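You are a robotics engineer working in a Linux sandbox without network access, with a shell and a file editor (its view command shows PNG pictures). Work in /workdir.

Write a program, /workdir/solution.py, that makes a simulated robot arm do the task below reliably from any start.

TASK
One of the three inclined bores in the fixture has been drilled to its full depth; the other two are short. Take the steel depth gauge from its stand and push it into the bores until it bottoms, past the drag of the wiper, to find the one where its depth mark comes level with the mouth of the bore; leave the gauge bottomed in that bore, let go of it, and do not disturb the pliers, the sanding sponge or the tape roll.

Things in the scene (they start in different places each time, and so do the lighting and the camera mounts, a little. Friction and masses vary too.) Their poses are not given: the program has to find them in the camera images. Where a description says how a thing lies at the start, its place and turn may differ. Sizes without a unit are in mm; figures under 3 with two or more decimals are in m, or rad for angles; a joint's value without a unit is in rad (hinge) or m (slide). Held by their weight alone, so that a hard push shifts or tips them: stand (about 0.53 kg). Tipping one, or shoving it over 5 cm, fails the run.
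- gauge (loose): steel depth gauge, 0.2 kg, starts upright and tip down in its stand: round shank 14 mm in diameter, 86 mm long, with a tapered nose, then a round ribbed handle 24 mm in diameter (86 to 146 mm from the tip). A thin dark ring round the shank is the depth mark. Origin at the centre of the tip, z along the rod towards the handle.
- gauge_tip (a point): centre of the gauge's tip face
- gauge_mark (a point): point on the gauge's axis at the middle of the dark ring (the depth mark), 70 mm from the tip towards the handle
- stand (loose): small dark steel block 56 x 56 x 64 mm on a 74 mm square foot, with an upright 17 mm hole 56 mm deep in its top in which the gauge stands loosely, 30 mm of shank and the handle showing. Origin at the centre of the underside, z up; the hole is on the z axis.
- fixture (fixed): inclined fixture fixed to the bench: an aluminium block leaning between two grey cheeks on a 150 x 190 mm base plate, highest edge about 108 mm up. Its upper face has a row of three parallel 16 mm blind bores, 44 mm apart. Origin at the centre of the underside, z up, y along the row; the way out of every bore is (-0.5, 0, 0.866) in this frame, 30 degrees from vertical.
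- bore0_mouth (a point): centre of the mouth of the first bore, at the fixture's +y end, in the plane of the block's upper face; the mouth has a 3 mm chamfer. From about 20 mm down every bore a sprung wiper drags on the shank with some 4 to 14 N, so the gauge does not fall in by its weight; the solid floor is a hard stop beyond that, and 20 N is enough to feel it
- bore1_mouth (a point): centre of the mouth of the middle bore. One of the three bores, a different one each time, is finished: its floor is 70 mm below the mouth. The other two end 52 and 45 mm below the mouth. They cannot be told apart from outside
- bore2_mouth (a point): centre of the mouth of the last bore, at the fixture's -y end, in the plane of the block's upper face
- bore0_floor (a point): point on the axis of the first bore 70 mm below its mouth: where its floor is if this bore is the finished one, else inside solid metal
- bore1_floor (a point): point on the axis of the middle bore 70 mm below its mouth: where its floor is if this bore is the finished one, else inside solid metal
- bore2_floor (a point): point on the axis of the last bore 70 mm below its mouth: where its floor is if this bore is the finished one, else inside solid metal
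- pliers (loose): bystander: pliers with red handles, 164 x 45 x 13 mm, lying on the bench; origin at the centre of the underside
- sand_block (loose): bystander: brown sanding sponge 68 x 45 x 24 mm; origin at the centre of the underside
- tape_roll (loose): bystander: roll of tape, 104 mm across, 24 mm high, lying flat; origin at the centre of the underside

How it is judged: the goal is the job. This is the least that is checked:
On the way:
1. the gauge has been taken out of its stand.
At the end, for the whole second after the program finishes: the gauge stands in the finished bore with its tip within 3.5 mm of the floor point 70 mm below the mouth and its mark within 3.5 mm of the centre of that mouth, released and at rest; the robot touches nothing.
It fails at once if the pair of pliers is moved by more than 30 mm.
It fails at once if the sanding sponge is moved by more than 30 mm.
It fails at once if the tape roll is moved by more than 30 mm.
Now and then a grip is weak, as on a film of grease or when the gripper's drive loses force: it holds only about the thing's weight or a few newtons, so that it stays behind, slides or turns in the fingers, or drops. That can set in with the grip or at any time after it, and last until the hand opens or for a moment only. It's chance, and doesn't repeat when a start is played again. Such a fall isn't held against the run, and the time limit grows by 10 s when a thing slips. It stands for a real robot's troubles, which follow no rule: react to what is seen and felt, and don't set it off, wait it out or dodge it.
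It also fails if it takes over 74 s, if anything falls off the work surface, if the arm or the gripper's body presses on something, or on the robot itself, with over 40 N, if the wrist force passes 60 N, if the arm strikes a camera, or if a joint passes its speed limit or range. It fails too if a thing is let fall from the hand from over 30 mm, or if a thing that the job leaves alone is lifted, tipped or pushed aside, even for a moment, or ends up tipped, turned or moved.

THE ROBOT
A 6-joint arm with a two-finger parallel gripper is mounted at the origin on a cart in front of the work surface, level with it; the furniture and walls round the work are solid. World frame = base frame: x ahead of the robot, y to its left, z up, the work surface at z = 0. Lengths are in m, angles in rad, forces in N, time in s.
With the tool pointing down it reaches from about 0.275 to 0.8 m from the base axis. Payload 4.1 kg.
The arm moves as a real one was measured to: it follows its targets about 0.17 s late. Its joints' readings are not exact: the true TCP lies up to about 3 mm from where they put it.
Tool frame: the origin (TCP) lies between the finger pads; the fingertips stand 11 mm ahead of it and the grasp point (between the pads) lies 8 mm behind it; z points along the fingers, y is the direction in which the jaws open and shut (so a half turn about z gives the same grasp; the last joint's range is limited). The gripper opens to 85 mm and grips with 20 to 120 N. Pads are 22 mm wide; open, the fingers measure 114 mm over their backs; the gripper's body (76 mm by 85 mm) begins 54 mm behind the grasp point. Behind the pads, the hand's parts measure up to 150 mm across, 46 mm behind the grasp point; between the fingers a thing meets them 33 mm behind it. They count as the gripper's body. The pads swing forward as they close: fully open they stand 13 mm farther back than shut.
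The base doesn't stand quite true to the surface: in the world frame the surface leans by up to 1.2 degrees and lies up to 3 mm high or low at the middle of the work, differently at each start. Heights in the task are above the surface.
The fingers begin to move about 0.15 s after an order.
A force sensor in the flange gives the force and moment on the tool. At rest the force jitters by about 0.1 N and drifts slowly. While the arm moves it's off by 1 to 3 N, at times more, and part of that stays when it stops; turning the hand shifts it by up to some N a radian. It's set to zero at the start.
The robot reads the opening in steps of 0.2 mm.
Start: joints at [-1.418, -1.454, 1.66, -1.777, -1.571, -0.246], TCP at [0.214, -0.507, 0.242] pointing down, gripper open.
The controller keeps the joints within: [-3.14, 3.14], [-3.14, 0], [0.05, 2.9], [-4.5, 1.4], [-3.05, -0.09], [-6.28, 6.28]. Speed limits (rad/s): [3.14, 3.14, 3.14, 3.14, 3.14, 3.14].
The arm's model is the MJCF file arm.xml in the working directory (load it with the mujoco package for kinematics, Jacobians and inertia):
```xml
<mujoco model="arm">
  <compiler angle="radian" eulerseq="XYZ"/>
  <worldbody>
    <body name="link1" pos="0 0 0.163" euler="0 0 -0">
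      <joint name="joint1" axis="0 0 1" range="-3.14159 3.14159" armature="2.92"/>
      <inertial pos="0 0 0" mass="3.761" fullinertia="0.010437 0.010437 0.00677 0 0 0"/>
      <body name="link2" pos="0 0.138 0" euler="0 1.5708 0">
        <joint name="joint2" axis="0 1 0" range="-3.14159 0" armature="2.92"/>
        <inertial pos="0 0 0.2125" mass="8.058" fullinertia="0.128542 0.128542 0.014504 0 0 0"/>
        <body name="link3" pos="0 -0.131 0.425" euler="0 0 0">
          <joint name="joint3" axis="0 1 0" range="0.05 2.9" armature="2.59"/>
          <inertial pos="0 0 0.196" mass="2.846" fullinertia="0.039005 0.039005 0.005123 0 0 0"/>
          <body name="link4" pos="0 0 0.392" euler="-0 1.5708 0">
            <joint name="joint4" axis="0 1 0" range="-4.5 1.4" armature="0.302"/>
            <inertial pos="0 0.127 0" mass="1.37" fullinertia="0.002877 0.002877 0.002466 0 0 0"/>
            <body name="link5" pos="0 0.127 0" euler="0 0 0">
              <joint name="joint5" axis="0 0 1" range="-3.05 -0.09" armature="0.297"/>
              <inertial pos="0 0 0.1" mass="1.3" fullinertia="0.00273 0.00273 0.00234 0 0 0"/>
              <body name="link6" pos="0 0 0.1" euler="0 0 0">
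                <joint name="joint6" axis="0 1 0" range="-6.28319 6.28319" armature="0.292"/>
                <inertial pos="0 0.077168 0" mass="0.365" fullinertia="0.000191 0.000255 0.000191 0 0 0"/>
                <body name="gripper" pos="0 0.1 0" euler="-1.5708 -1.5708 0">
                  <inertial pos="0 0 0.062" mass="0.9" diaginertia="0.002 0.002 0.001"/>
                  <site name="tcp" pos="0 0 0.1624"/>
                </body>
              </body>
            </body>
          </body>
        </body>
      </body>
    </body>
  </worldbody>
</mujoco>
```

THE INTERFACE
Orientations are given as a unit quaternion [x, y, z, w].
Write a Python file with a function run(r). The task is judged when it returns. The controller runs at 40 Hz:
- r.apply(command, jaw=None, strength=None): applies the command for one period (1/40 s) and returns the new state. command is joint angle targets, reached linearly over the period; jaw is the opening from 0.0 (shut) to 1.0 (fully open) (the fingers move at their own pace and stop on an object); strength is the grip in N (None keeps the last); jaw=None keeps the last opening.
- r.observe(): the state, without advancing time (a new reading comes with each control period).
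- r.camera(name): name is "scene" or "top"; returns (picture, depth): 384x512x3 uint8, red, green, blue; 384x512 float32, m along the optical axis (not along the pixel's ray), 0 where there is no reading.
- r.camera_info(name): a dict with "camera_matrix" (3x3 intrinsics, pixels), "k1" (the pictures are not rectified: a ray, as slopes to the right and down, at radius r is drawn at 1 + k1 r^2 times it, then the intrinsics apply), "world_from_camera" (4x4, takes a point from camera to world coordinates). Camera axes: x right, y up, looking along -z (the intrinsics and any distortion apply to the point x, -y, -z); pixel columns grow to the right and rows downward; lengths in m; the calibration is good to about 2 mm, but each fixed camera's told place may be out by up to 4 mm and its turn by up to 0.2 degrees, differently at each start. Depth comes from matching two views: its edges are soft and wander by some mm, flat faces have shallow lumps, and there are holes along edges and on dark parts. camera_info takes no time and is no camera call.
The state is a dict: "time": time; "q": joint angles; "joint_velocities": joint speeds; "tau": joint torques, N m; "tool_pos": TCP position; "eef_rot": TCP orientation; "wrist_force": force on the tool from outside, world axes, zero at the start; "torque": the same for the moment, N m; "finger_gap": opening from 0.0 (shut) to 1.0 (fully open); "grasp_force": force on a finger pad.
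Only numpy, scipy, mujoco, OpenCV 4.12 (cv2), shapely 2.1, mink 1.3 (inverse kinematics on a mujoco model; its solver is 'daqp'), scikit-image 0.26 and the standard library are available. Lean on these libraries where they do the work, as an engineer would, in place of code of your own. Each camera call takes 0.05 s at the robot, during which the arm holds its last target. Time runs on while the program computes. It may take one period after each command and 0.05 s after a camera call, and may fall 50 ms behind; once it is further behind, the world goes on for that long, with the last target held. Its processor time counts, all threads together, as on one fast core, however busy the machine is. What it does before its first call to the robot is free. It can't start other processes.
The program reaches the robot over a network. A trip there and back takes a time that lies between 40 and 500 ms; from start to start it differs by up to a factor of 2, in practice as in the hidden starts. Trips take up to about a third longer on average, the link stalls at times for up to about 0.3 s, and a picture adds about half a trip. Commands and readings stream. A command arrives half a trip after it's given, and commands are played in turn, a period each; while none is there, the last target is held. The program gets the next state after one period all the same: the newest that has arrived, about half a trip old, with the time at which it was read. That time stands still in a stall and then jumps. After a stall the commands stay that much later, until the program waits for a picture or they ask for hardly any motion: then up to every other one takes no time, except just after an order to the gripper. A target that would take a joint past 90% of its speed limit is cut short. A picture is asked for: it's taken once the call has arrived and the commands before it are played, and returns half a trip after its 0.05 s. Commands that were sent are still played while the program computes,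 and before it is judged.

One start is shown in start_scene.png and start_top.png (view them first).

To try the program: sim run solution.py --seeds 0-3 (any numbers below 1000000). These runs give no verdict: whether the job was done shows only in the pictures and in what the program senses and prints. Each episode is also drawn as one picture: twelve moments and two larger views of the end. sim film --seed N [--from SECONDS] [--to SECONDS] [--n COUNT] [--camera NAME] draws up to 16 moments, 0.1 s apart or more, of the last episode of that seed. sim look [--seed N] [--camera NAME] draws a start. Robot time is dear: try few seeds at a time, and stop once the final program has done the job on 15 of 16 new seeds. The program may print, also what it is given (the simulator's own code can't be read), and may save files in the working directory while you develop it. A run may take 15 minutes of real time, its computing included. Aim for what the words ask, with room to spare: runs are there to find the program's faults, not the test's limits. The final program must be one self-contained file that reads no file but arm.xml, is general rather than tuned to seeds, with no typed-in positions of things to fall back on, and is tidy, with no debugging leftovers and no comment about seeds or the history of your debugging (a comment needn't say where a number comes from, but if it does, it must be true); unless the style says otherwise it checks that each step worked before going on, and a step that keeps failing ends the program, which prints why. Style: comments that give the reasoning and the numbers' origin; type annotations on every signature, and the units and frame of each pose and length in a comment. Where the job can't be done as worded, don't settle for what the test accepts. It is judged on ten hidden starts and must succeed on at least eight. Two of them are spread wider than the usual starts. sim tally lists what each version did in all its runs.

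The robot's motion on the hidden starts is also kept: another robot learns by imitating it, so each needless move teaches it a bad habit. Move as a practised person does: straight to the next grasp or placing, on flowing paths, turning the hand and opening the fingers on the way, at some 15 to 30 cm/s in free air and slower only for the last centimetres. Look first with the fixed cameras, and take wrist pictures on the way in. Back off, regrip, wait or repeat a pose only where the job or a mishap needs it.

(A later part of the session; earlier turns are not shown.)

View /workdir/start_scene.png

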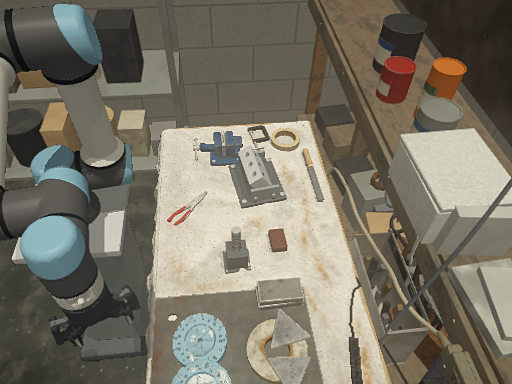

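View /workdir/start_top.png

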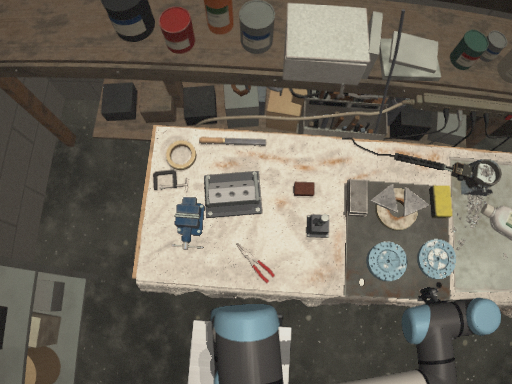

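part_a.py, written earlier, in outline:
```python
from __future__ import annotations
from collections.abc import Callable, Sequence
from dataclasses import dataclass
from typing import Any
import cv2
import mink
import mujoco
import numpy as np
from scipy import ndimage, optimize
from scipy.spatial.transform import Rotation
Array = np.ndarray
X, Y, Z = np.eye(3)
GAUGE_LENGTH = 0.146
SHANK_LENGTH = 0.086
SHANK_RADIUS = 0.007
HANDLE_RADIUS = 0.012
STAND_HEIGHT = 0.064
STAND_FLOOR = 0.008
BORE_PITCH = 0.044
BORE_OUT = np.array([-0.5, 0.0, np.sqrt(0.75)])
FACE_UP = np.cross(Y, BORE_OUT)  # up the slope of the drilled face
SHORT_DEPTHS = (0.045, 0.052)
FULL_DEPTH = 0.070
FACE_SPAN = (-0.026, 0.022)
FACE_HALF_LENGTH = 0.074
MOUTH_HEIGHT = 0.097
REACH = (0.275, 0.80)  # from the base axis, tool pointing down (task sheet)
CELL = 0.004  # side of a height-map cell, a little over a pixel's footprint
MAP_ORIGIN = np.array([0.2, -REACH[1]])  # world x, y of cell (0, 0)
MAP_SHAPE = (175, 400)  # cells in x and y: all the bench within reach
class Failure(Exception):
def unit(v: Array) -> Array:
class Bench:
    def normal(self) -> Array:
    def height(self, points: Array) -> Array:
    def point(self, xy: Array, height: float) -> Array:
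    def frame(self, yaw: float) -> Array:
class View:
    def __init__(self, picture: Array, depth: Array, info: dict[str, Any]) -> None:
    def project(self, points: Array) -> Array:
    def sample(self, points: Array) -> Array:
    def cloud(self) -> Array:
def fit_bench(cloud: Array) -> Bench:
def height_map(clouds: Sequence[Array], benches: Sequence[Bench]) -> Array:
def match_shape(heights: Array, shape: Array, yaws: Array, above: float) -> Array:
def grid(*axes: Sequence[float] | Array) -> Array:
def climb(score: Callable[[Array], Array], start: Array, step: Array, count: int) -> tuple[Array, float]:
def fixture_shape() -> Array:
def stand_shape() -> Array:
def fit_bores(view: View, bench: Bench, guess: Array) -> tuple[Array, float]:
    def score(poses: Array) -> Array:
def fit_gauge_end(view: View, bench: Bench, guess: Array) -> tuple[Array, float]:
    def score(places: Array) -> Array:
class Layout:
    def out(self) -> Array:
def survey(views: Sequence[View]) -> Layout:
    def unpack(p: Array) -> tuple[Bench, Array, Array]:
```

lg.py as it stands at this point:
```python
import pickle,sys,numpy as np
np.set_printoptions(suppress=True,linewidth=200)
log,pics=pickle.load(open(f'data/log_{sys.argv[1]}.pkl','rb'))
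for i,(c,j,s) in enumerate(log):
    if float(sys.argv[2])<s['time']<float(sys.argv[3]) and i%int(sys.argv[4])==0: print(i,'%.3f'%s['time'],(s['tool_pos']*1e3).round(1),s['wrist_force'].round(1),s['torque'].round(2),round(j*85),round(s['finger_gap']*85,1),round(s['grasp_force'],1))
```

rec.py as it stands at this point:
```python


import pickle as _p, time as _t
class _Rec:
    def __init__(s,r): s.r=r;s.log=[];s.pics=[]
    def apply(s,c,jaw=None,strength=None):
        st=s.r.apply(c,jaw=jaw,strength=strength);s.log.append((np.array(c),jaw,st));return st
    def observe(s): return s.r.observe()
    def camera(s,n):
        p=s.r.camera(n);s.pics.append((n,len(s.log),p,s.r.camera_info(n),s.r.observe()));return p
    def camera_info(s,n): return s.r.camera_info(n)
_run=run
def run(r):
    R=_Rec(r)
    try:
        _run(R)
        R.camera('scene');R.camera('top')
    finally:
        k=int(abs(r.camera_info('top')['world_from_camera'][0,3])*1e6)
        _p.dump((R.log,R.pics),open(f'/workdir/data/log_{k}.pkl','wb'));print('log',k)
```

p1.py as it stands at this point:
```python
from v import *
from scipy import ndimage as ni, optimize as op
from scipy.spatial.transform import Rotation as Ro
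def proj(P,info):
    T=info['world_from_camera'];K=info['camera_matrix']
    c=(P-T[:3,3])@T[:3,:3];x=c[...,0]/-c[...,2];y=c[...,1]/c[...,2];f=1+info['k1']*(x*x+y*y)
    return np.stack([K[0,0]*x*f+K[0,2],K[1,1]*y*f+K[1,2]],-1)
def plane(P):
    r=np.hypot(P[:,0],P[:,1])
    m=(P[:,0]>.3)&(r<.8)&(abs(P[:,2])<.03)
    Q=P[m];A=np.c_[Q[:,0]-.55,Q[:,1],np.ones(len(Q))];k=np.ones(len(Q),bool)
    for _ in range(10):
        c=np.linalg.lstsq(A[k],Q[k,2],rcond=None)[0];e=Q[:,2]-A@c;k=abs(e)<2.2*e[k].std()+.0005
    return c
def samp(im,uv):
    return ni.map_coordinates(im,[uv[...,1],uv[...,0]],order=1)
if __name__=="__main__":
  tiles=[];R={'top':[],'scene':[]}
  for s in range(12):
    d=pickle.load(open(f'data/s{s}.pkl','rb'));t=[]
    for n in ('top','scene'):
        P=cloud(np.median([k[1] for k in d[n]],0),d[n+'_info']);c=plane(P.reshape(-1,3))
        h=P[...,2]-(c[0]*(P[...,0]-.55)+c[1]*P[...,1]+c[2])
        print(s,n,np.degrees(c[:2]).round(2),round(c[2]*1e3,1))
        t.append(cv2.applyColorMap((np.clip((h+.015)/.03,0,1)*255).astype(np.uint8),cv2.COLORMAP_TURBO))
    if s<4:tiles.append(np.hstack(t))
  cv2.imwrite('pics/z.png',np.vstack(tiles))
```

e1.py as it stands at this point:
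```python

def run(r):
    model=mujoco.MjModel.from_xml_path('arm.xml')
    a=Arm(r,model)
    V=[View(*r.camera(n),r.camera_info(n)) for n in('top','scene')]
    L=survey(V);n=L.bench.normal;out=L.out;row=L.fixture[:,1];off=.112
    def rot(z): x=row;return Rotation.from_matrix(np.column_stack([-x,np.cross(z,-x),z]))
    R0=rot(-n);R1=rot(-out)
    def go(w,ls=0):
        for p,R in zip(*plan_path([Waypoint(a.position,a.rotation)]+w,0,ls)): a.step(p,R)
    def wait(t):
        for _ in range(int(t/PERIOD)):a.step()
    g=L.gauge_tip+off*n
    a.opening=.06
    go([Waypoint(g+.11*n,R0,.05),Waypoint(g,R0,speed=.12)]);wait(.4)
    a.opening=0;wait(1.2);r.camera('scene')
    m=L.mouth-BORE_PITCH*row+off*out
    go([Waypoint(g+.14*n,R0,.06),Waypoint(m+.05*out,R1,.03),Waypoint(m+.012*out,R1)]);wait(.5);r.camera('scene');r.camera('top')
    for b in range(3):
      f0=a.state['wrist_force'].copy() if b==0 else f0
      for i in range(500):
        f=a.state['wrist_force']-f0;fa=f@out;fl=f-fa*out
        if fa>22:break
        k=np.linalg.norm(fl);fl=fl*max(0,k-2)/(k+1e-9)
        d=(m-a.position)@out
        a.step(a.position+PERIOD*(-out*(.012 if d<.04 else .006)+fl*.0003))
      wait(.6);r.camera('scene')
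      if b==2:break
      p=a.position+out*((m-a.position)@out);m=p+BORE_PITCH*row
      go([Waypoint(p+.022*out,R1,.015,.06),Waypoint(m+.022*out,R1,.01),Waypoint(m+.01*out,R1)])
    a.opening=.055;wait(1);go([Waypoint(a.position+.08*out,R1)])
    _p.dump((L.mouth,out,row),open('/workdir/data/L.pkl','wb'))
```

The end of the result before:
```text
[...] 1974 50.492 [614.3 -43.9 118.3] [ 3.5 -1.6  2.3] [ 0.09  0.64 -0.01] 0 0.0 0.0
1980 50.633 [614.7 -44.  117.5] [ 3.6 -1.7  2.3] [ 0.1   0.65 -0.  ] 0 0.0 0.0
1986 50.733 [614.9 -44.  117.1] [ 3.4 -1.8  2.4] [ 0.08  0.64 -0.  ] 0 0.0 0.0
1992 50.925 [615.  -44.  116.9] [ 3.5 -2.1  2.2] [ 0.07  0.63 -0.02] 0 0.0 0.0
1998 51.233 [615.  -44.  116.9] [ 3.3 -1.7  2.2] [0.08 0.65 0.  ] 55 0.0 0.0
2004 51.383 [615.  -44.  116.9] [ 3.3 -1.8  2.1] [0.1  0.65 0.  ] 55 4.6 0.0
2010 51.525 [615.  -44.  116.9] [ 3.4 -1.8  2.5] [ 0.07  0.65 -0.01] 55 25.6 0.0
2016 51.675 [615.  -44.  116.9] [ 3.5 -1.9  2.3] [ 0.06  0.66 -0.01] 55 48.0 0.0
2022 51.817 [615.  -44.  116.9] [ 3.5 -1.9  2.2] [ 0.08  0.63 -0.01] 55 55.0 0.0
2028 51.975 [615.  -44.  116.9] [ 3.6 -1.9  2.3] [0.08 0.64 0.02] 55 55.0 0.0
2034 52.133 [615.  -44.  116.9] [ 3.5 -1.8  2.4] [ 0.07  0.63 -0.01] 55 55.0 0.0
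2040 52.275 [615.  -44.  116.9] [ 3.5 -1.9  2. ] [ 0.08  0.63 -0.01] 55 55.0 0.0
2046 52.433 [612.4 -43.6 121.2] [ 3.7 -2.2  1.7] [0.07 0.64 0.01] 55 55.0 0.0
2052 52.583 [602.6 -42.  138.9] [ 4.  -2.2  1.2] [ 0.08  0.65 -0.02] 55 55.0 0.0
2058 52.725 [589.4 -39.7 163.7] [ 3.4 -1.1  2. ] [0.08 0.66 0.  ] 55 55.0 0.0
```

```bash
cd /workdir; cat > rec.py <<'E'


import pickle as _p
class _Rec:
    def __init__(s,r):
        s.r=r;k=int(abs(r.camera_info('top')['world_from_camera'][0,3])*1e6);s.f=open(f'/workdir/data/log_{k}.pkl','wb');print('log',k);s.n=0
    def put(s,*a): _p.dump(a,s.f);s.f.flush()
    def apply(s,c,jaw=None,strength=None):
        st=s.r.apply(c,jaw=jaw,strength=strength);s.put('s',np.array(c),jaw,st);s.n+=1;return st
    def observe(s): return s.r.observe()
    def camera(s,n):
        p=s.r.camera(n);s.put('p',n,s.n,p,s.r.camera_info(n),s.r.observe());return p
    def camera_info(s,n): return s.r.camera_info(n)
_run=run
def run(r):
    global print
    R=_Rec(r);_pr=print
    def print(*a): R.put('m',r.observe()['time'],a);_pr('%.1f'%r.observe()['time'],*a)
    _run(R)
    R.camera('scene');R.camera('top')
E
cat > lg.py <<'E'
import pickle,sys,numpy as np,cv2,mujoco,glob,os
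import part_a as A
np.set_printoptions(suppress=True,linewidth=200)
M=mujoco.MjModel.from_xml_path('arm.xml');D=mujoco.MjData(M)
def fk(q): D.qpos[:]=q;mujoco.mj_kinematics(M,D);return D.site_xpos[0].copy()
def load(k):
    f=open(max(glob.glob('data/log_*'),key=os.path.getmtime) if k=='last' else f'data/log_{k}.pkl','rb');R=[]
    while 1:
        try:R.append(pickle.load(f))
        except Exception:break
    return [r[1:] for r in R if r[0]=='s'],[r[1:] for r in R if r[0]=='p'],[r[1:] for r in R if r[0]=='m']
def plot(t,panels,fn,W=1700,H=230):
    I=np.full((H*len(panels),W,3),255,np.uint8);cols=[(200,0,0),(0,150,0),(0,0,220),(0,0,0)]
    X=(60+(t-t[0])/(t[-1]-t[0])*(W-70))
    for k,(name,Y) in enumerate(panels):
        Y=np.array(Y);lo,hi=np.nanmin(Y),np.nanmax(Y)+1e-6;f=lambda y:k*H+H-15-(y-lo)/(hi-lo)*(H-35)
        st=min([s for s in(.01,.05,.1,.2,.5,1,2,5,10,20,50,100) if (hi-lo)/s<9]+[200])
        for y in np.arange(np.ceil(lo/st)*st,hi,st):cv2.line(I,(60,int(f(y))),(W,int(f(y))),(220,)*3);cv2.putText(I,'%g'%round(y,2),(5,int(f(y))+4),0,.45,0)
        for s in range(int(t[0])+1,int(t[-1])+1):
            x=int(np.interp(s,t,X));cv2.line(I,(x,k*H+15),(x,k*H+H-15),(220,)*3);cv2.putText(I,str(s),(x-5,k*H+H-2),0,.4,0)
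        for y,c in zip(Y,cols):cv2.polylines(I,[np.c_[X,f(y)].astype(np.int32)],False,c)
        cv2.putText(I,name,(70,k*H+14),0,.5,0)
    cv2.imwrite(fn,I)
if __name__=='__main__':
    log,pics,msg=load(sys.argv[1]);print(*msg,sep='\n')
    L=A.survey([A.View(*p[2],p[3]) for p in pics[:2]]);B=np.c_[L.fixture@A.FACE_UP,L.fixture[:,1],L.out]
    t=np.array([s['time'] for *_,s in log]);m=(t>float(sys.argv[2]))&(t<float(sys.argv[3]));log=[l for l,k in zip(log,m) if k];t=t[m]
    P=(np.array([s['tool_pos'] for *_,s in log])-L.mouth-.112*L.out)@B*1e3;C=(np.array([fk(c) for c,*_ in log])-L.mouth-.112*L.out)@B*1e3
    F=np.array([s['wrist_force'] for *_,s in log])@B;T=np.array([s['torque'] for *_,s in log])@B
    w=lambda y:(y+22)%44-22;cl=lambda a,k=9:np.clip(a,-k,k)
    plot(t,[('depth meas(b) cmd(g)',[np.clip(-P[:,2],-40,99),np.clip(-C[:,2],-40,99)]),('lat up(b) row(g) cmd up(r) cmd row(k)',cl(np.array([P[:,0],w(P[:,1]),C[:,0],w(C[:,1])]))),('F up(b) row(g) out(r)',F.T),('T',T.T),('gap(b) grip(g)',[[s['finger_gap']*85 for *_,s in log],[s['grasp_force'] for *_,s in log]])],'pics/z.png')
    if len(sys.argv)>4:
        for i in range(0,len(t),int(sys.argv[4])):print('%.3f'%t[i],P[i].round(2),C[i].round(2),F[i].round(1),T[i].round(2),round(log[i][2]['finger_gap']*85,1),round(log[i][2]['grasp_force']))
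E
sed -i 's/if fa>22:break/if fa>17 or np.linalg.norm(fl)>30:break/; s/else .006/else .004/; /L.pkl/d' e1.py; cat part_a.py part_b.py e1.py rec.py > exp1.py; sim run exp1.py --seeds 0-0; python lg.py last 3 70
```

View /workdir/pics/z.png

```text
seed 0: ran (39.85 s, 0.14 s of it while the program computed)
  peaks (forces smoothed over 0.04 s; joint_speed as a share of its limit): {'wrist_N': 57.14, 'joint_speed': 0.36}
  printed:
    log 257005
seed 0 drawn, picture: /workdir/pics/film_15_0.png
1 run
```

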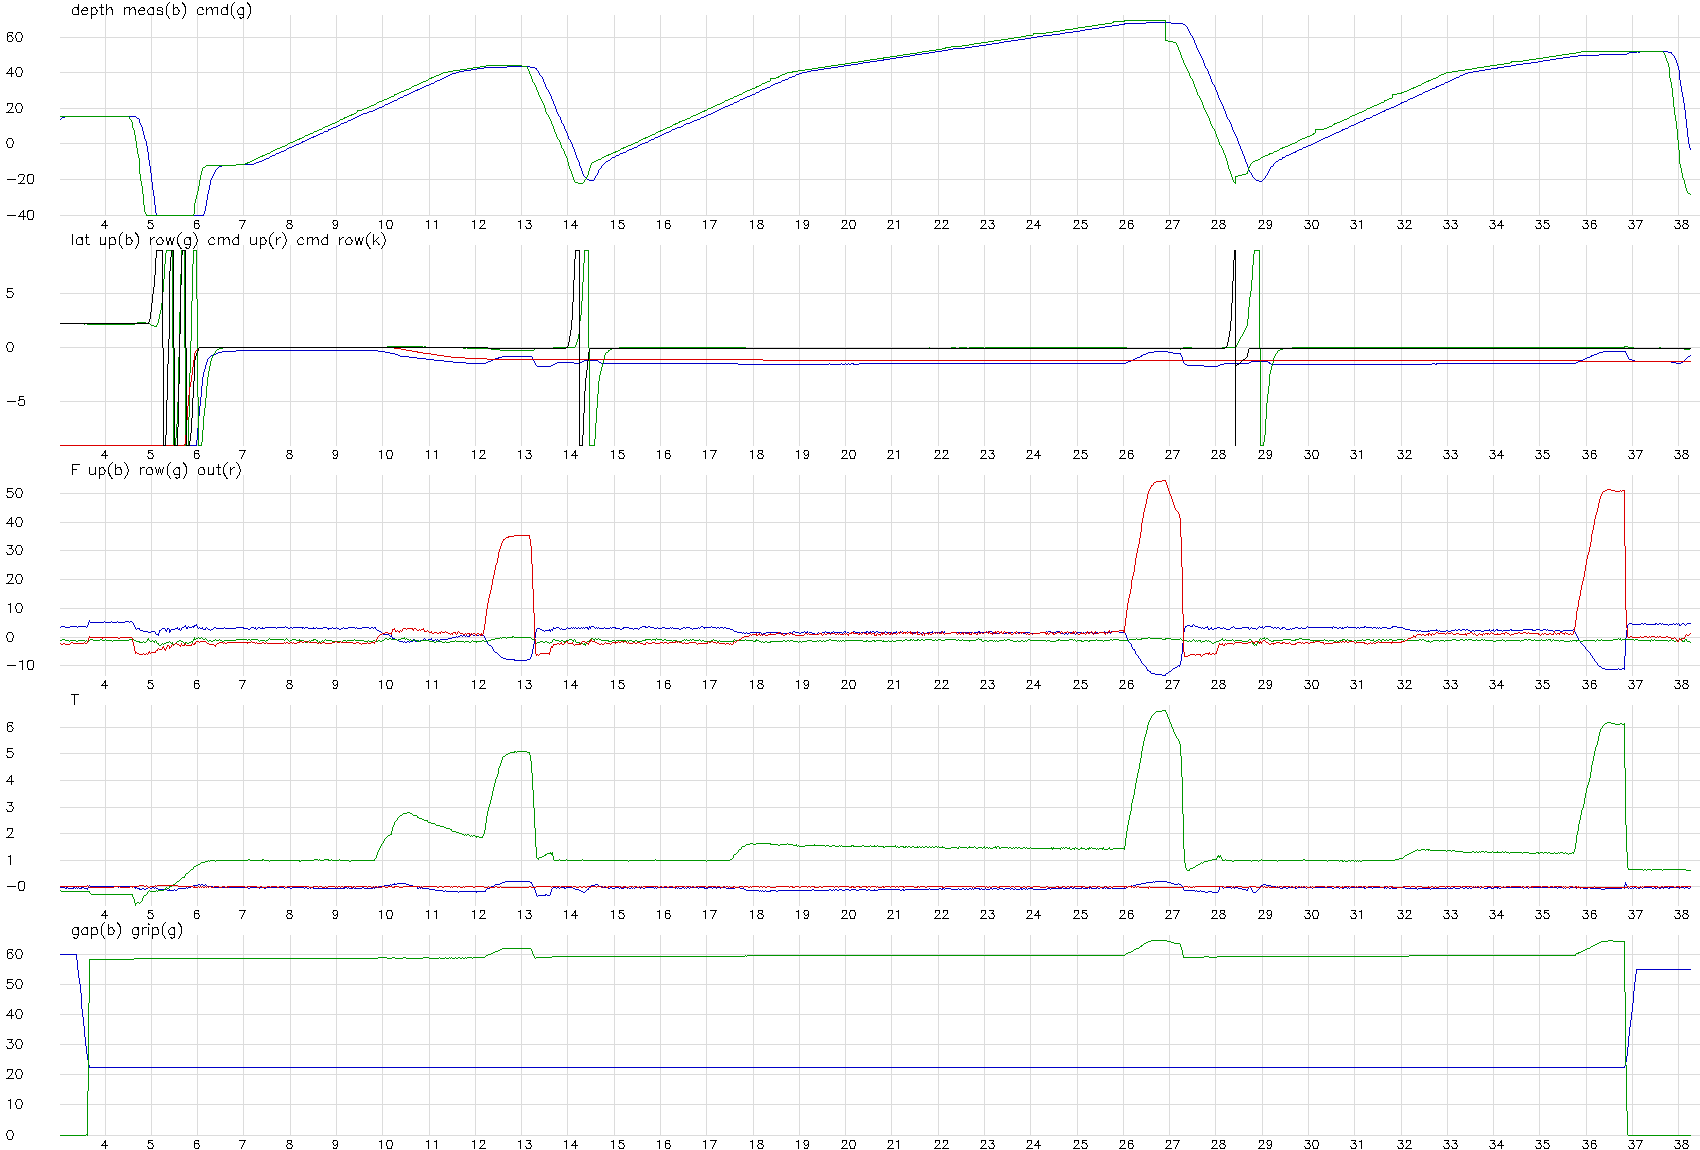

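```bash
cd /workdir; cp data/log_257005.pkl data/log_exp0.pkl; python lg.py exp0 11.9 12.9 3;echo;  python lg.py exp0 25.8 26.9 3; echo; python lg.py exp0 4.4 5.1 2; python - <<'E'
from lg import *
log,pics,_=load('exp0')
T=[]
for n,i,(im,dep),info,s in pics[2:]:
    v=A.View(im,dep,info);c=v.project(s['tool_pos']).astype(int)
    cr=lambda I:cv2.resize(np.ascontiguousarray(I[c[1]-35:c[1]+55,c[0]-40:c[0]+50]),None,fx=5,fy=5,interpolation=cv2.INTER_CUBIC)
    z=-((s['tool_pos']-v.origin)@v.axes[:,2]-dep)
    zc=cv2.applyColorMap((np.clip((z+.05)/.25,0,1)*255).astype(np.uint8),cv2.COLORMAP_TURBO);zc[dep==0]=0
    T.append(np.vstack([cr(im[...,::-1]),cr(zc)]))
cv2.imwrite('pics/z2.png',np.vstack([np.hstack(T[:4]),np.hstack(T[4:8])]))
E
```

View /workdir/pics/z2.png

```text

11.917 [ -1.45 -44.06 -41.72] [ -1.   -44.04 -42.6 ] [ 0.9 -1.5  1.2] [-0.19  1.92  0.  ] 22.6 59
11.992 [ -1.47 -44.06 -42.02] [ -1.01 -44.04 -42.9 ] [ 0.9 -1.3  0.9] [-0.17  1.89  0.01] 22.6 59
12.050 [ -1.48 -44.07 -42.25] [ -1.02 -44.04 -43.2 ] [ 0.4 -1.6  1.2] [-0.19  1.89  0.01] 22.6 59
12.133 [ -1.48 -44.07 -42.58] [ -1.03 -44.04 -43.5 ] [ 0.6 -1.6  1.1] [-0.18  1.87  0.01] 22.6 59
12.208 [ -1.47 -44.08 -42.85] [ -1.04 -44.04 -43.8 ] [-0.4 -1.5  5.8] [-0.15  2.24 -0.  ] 22.6 59
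12.292 [ -1.32 -44.12 -42.97] [ -1.1  -44.05 -44.1 ] [-2.4 -1.1 12.9] [-0.08  2.94  0.  ] 22.6 60
12.367 [ -1.18 -44.16 -43.07] [ -1.15 -44.05 -44.3 ] [-3.7 -0.7 18.9] [ 0.    3.51 -0.02] 22.6 60
12.442 [ -1.06 -44.2  -43.17] [ -1.15 -44.05 -44.3 ] [-5.4 -0.4 24.5] [ 0.08  4.02 -0.  ] 22.6 61
12.500 [ -0.96 -44.22 -43.24] [ -1.15 -44.05 -44.3 ] [-6.  -0.4 29. ] [ 0.1   4.41 -0.01] 22.6 61
12.583 [ -0.87 -44.25 -43.31] [ -1.15 -44.05 -44.3 ] [-7.2 -0.2 32.9] [ 0.15  4.81 -0.02] 22.6 62
12.667 [ -0.83 -44.26 -43.33] [ -1.15 -44.05 -44.3 ] [-7.9 -0.3 34.6] [ 0.19  4.97 -0.01] 22.6 62
12.725 [ -0.82 -44.26 -43.34] [ -1.15 -44.05 -44.3 ] [-7.9  0.  35. ] [ 0.19  5.02 -0.  ] 22.6 62
12.808 [ -0.81 -44.25 -43.35] [ -1.15 -44.05 -44.3 ] [-7.7  0.3 35.1] [ 0.19  5.05 -0.  ] 22.6 62
12.892 [ -0.8  -44.26 -43.35] [ -1.15 -44.05 -44.3 ] [-8.  -0.2 35.3] [ 0.2   5.07 -0.01] 22.6 62


25.992 [ -1.47  -0.03 -67.41] [ -1.16  -0.05 -69.1 ] [ 1.6 -1.3  2.3] [-0.05  1.43  0.  ] 22.6 60
26.067 [ -1.43  -0.04 -67.66] [ -1.16  -0.05 -69.4 ] [ 0.3 -1.1  8.3] [-0.02  1.97  0.01] 22.6 60
26.133 [ -1.3   -0.06 -67.74] [ -1.2   -0.05 -69.7 ] [-1.8 -1.  14.3] [0.01 2.61 0.01] 22.6 61
26.217 [ -1.14  -0.06 -67.83] [ -1.22  -0.05 -69.8 ] [-4.1 -0.8 22. ] [ 0.04  3.37 -0.01] 22.6 61
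26.283 [ -1.01  -0.08 -67.91] [ -1.22  -0.05 -69.8 ] [-5.8 -0.6 28.1] [ 0.09  3.99 -0.01] 22.6 62
26.367 [ -0.85  -0.09 -67.99] [ -1.22  -0.05 -69.8 ] [-7.9 -0.9 35.7] [ 0.1   4.74 -0.  ] 22.6 63
26.442 [ -0.68  -0.1  -68.07] [ -1.22  -0.05 -69.8 ] [-9.5 -0.6 42.4] [ 0.14  5.38 -0.02] 22.6 63
26.517 [ -0.55  -0.11 -68.15] [ -1.22  -0.05 -69.8 ] [-11.4  -0.3  48.9] [ 0.16  5.99 -0.02] 22.6 64
26.575 [ -0.46  -0.12 -68.19] [ -1.22  -0.05 -69.8 ] [-12.1  -0.4  51.8] [ 0.18  6.29 -0.03] 22.6 64
26.667 [ -0.41  -0.12 -68.21] [ -1.22  -0.05 -69.8 ] [-12.8  -0.4  53.6] [ 0.18  6.52 -0.03] 22.6 65
26.742 [ -0.38  -0.12 -68.22] [ -1.22  -0.05 -69.8 ] [-13.1  -0.3  54.3] [ 0.2   6.6  -0.03] 22.6 65


4.500 [-120.54 -173.89  -15.6 ] [-120.53 -173.83  -15.25] [ 5.4 -1.  -0.1] [ 0.02 -0.28 -0.01] 22.6 58
4.558 [-120.53 -173.9   -15.6 ] [-119.52 -173.83  -13.5 ] [ 5.3 -0.9 -0.2] [ 0.01 -0.28  0.  ] 22.6 58
4.600 [-120.53 -173.89  -15.57] [-117.28 -173.83   -9.63] [ 5.  -0.9 -1. ] [ 0.01 -0.34  0.01] 22.6 58
4.658 [-120.5  -173.79  -15.34] [-113.92 -173.83   -3.8 ] [ 3.4 -1.3 -5.7] [-0.04 -0.68  0.02] 22.6 59
4.708 [-120.16 -173.7   -14.47] [-109.43 -173.83    3.97] [ 2.9 -1.4 -5.6] [-0.05 -0.59  0.03] 22.6 59
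4.750 [-119.28 -173.68  -12.83] [-103.82 -173.83   13.68] [ 2.7 -1.9 -5.9] [-0.09 -0.61  0.05] 22.6 59
4.808 [-116.97 -173.69   -8.8 ] [ -97.14 -173.83   25.27] [ 2.2 -1.8 -5.9] [-0.07 -0.5   0.04] 22.6 59
4.858 [-114.08 -173.73   -3.84] [ -90.15 -173.83   37.37] [ 2.  -1.8 -6.1] [-0.09 -0.33  0.03] 22.6 59
4.908 [-110.29 -173.76    2.69] [ -83.16 -173.83   49.48] [ 2.1 -1.3 -5.9] [-0.05 -0.23  0.03] 22.6 59
4.958 [-105.39 -173.82   10.99] [ -76.3 -173.6   61.1] [ 1.6 -1.2 -5.1] [-0.03 -0.13 -0.  ] 22.6 59
5.000 [-100.59 -173.93   19.02] [ -69.74 -172.36   71.1 ] [ 2.1 -1.5 -5.3] [-0.05 -0.17  0.01] 22.6 59
5.058 [ -93.18 -174.05   31.4 ] [ -63.59 -170.05   79.2 ] [ 1.8 -1.9 -5.3] [-0.06 -0.16  0.03] 22.6 59
```

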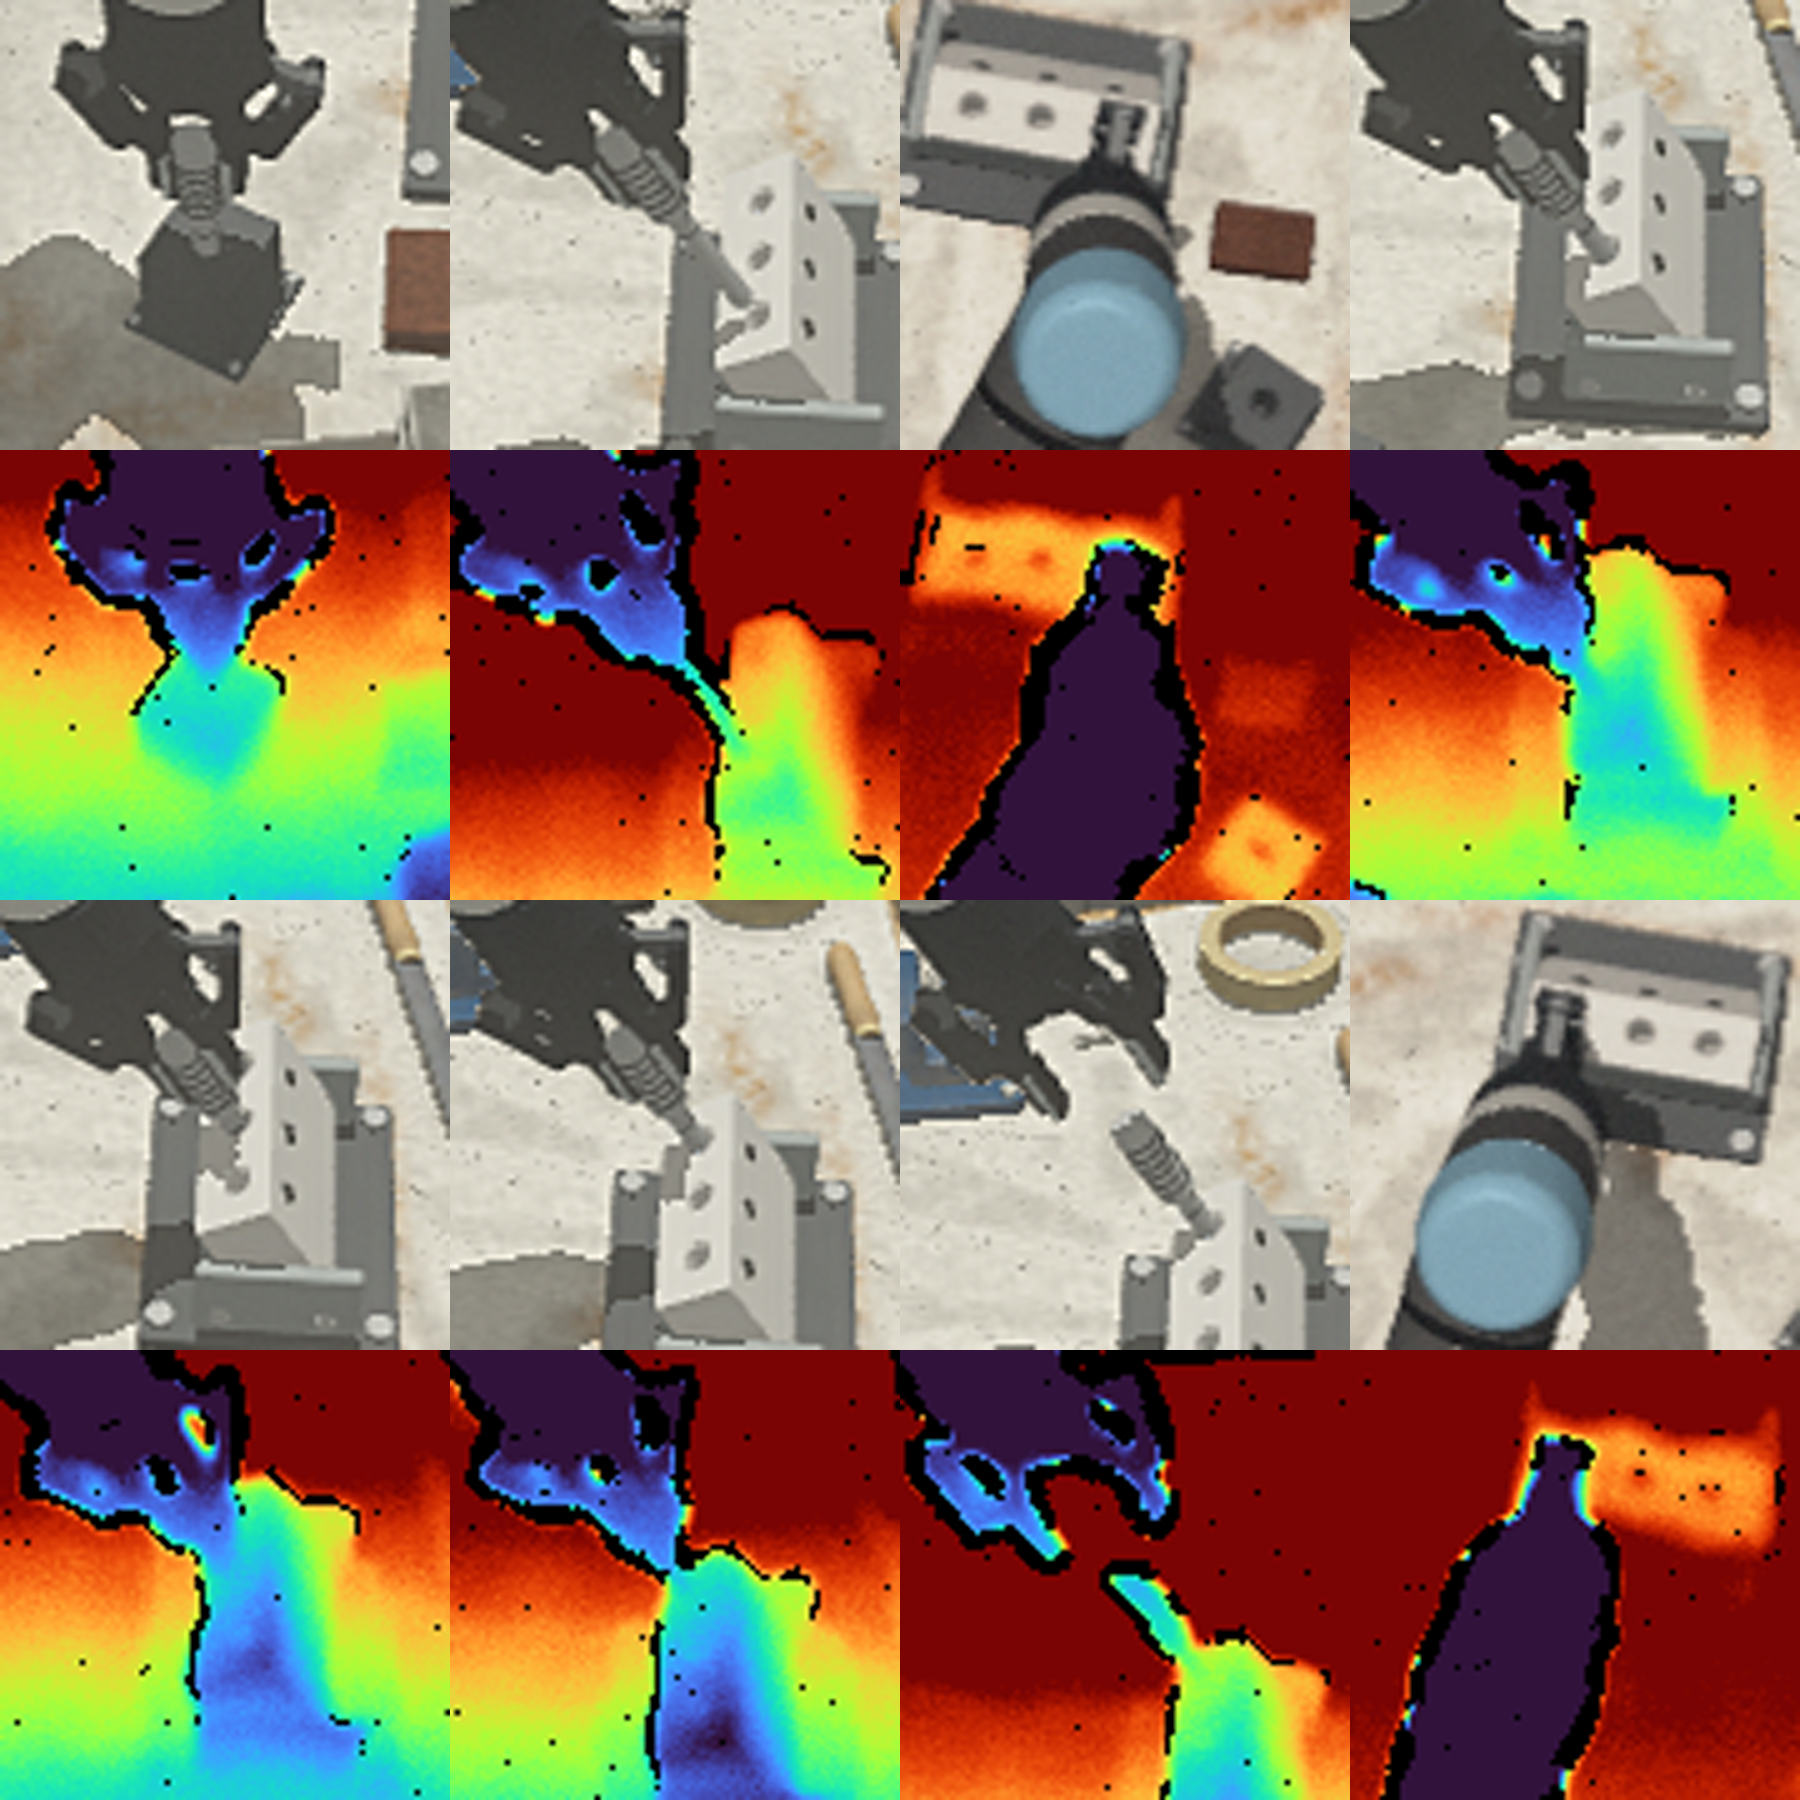

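```bash
cd /workdir; cat > e2.py <<'E'

STIFFNESS=23e3; SERVO=32e3
def run(r):
    model=mujoco.MjModel.from_xml_path('arm.xml')
    a=Arm(r,model)
    V=[View(*r.camera(n),r.camera_info(n)) for n in('top','scene')]
    L=survey(V);n=L.bench.normal;out=L.out;row=L.fixture[:,1];off=.112
    def rot(z): x=row;return Rotation.from_matrix(np.column_stack([-x,np.cross(z,-x),z]))
    R0=rot(-n);R1=rot(-out)
    def go(w,ls=0):
        for p,R in zip(*plan_path([Waypoint(a.position,a.rotation)]+w,0,ls)): a.step(p,R)
    def wait(t):
        for _ in range(int(t/PERIOD)):a.step()
    g=L.gauge_tip+off*n
    a.opening=.055
    go([Waypoint(g+.11*n,R0,.05),Waypoint(g,R0,speed=.15)])
    a.opening=0
    while a.state['grasp_force']<15 and a.state['finger_gap']>.1:a.step()
    wait(.05)
    m=L.mouth-BORE_PITCH*row+off*out
    go([Waypoint(g+.14*n,R0,.06),Waypoint(m+.04*out,R1)]);wait(.15);r.camera('scene')
    for b in range(3):
      a.step();f0=a.state['wrist_force'].copy()
      if a.state['finger_gap']<.2: print('LOST');a.opening=.06;wait(.7);r.camera('scene');r.camera('top');return
      if b: go([Waypoint(m+(.022*out-.022*row),R1,.02),Waypoint(m+.022*out,R1,.012),Waypoint(m+.01*out,R1,speed=.08)],.05)
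      zones=[(.040,.056),(.065,1)]
      if b==0:zones=[(-.004,.004)]+zones
      hist=[];v=.05 if b else 0
      for i in range(600):
        f=a.state['wrist_force']-f0;fa=f@out;fl=f-fa*out
        d=(m-a.state['tool_pos'])@out;c=(m-a.position)@out
        hist.append((d,fa));drag=min(l for x,l in hist if x>d-.001)
        if fa>20 or d>.085:break
        clear=min(s for s,e in zones if e>d) if fa<17 else d
        lim=max(d,clear)+fa/SERVO+((25 if fa>drag+5 and d>.035 else 38)-fa)/STIFFNESS
        v=min(v+ACCELERATION*PERIOD,.1 if c<-.01 else .025 if b==0 and c<.025 else .05,np.sqrt(2*.4*max(lim-c,0))+.002)
        k=np.linalg.norm(fl);fl=fl*max(0,k-2)/(k+1e-9)*(not(fa>drag+5 and d>.035))
        a.step(a.position-out*min(v*PERIOD,lim-c)+PERIOD*fl*.0004)
      p=a.position+out*((m-a.position)@out)
      print('bore',b,'depth %.1f drag %.1f'%((d-fa/80e3)*1e3,drag),'lat',((p-m)@np.c_[L.fixture@FACE_UP,row]*1e3).round(1),'grip %.0f'%a.state['grasp_force'])
      if d>.062 or b==2:break
      m=p+BORE_PITCH*row
      go([Waypoint(p+.015*out,R1,speed=.12)]);wait(.15);r.camera('scene')
    a.opening=.055;wait(.35);go([Waypoint(a.position+.07*out,R1)])
E
cat part_a.py part_b.py e2.py rec.py > exp2.py; sim run exp2.py --seeds 1-4 | grep -v -e drawn -e printed; python lg.py last 0 70
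```

View /workdir/pics/z.png

```text
seed 1: ran (22.42 s, 0.15 s of it while the program computed)
  peaks (forces smoothed over 0.04 s; joint_speed as a share of its limit): {'wrist_N': 32.28, 'joint_speed': 0.25}
    log 281410
    10.3 bore 0 depth 50.9 drag 2.9 lat [-1.1  0.5] grip 61
    13.7 bore 1 depth 43.9 drag 2.8 lat [-0.1  0.1] grip 62
    19.9 bore 2 depth 68.8 drag 3.4 lat [-0.2  0.2] grip 61
seed 2: ran (18.76 s, 0.13 s of it while the program computed)
  peaks (forces smoothed over 0.04 s; joint_speed as a share of its limit): {'wrist_N': 31.25, 'joint_speed': 0.36}
    log 238406
    10.1 bore 0 depth 50.3 drag 2.8 lat [-1.8 -0.4] grip 61
    16.0 bore 1 depth 68.0 drag 2.8 lat [-0.2 -0. ] grip 61
seed 3: ran (14.17 s, 0.15 s of it while the program computed)
  peaks (forces smoothed over 0.04 s; joint_speed as a share of its limit): {'wrist_N': 26.58, 'joint_speed': 0.29}
    log 231336
    11.7 bore 0 depth 68.4 drag 3.1 lat [-1.1  0.1] grip 60
seed 4: ran (24.85 s, 0.14 s of it while the program computed)
  peaks (forces smoothed over 0.04 s; joint_speed as a share of its limit): {'wrist_N': 29.2, 'joint_speed': 0.36}
    log 276592
    11.4 bore 0 depth 53.3 drag 2.6 lat [ 0.  -0.3] grip 58
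    15.4 bore 1 depth 45.9 drag 5.2 lat [ 0.4 -0.4] grip 59
    22.4 bore 2 depth 70.5 drag 4.6 lat [ 0.7 -0.1] grip 60
4 run
(11.375, ('bore', 0, 'depth 53.3 drag 2.6', 'lat', array([ 0. , -0.3]), 'grip 58'))
(15.3833, ('bore', 1, 'depth 45.9 drag 5.2', 'lat', array([ 0.4, -0.4]), 'grip 59'))
(22.3667, ('bore', 2, 'depth 70.5 drag 4.6', 'lat', array([ 0.7, -0.1]), 'grip 60'))
```

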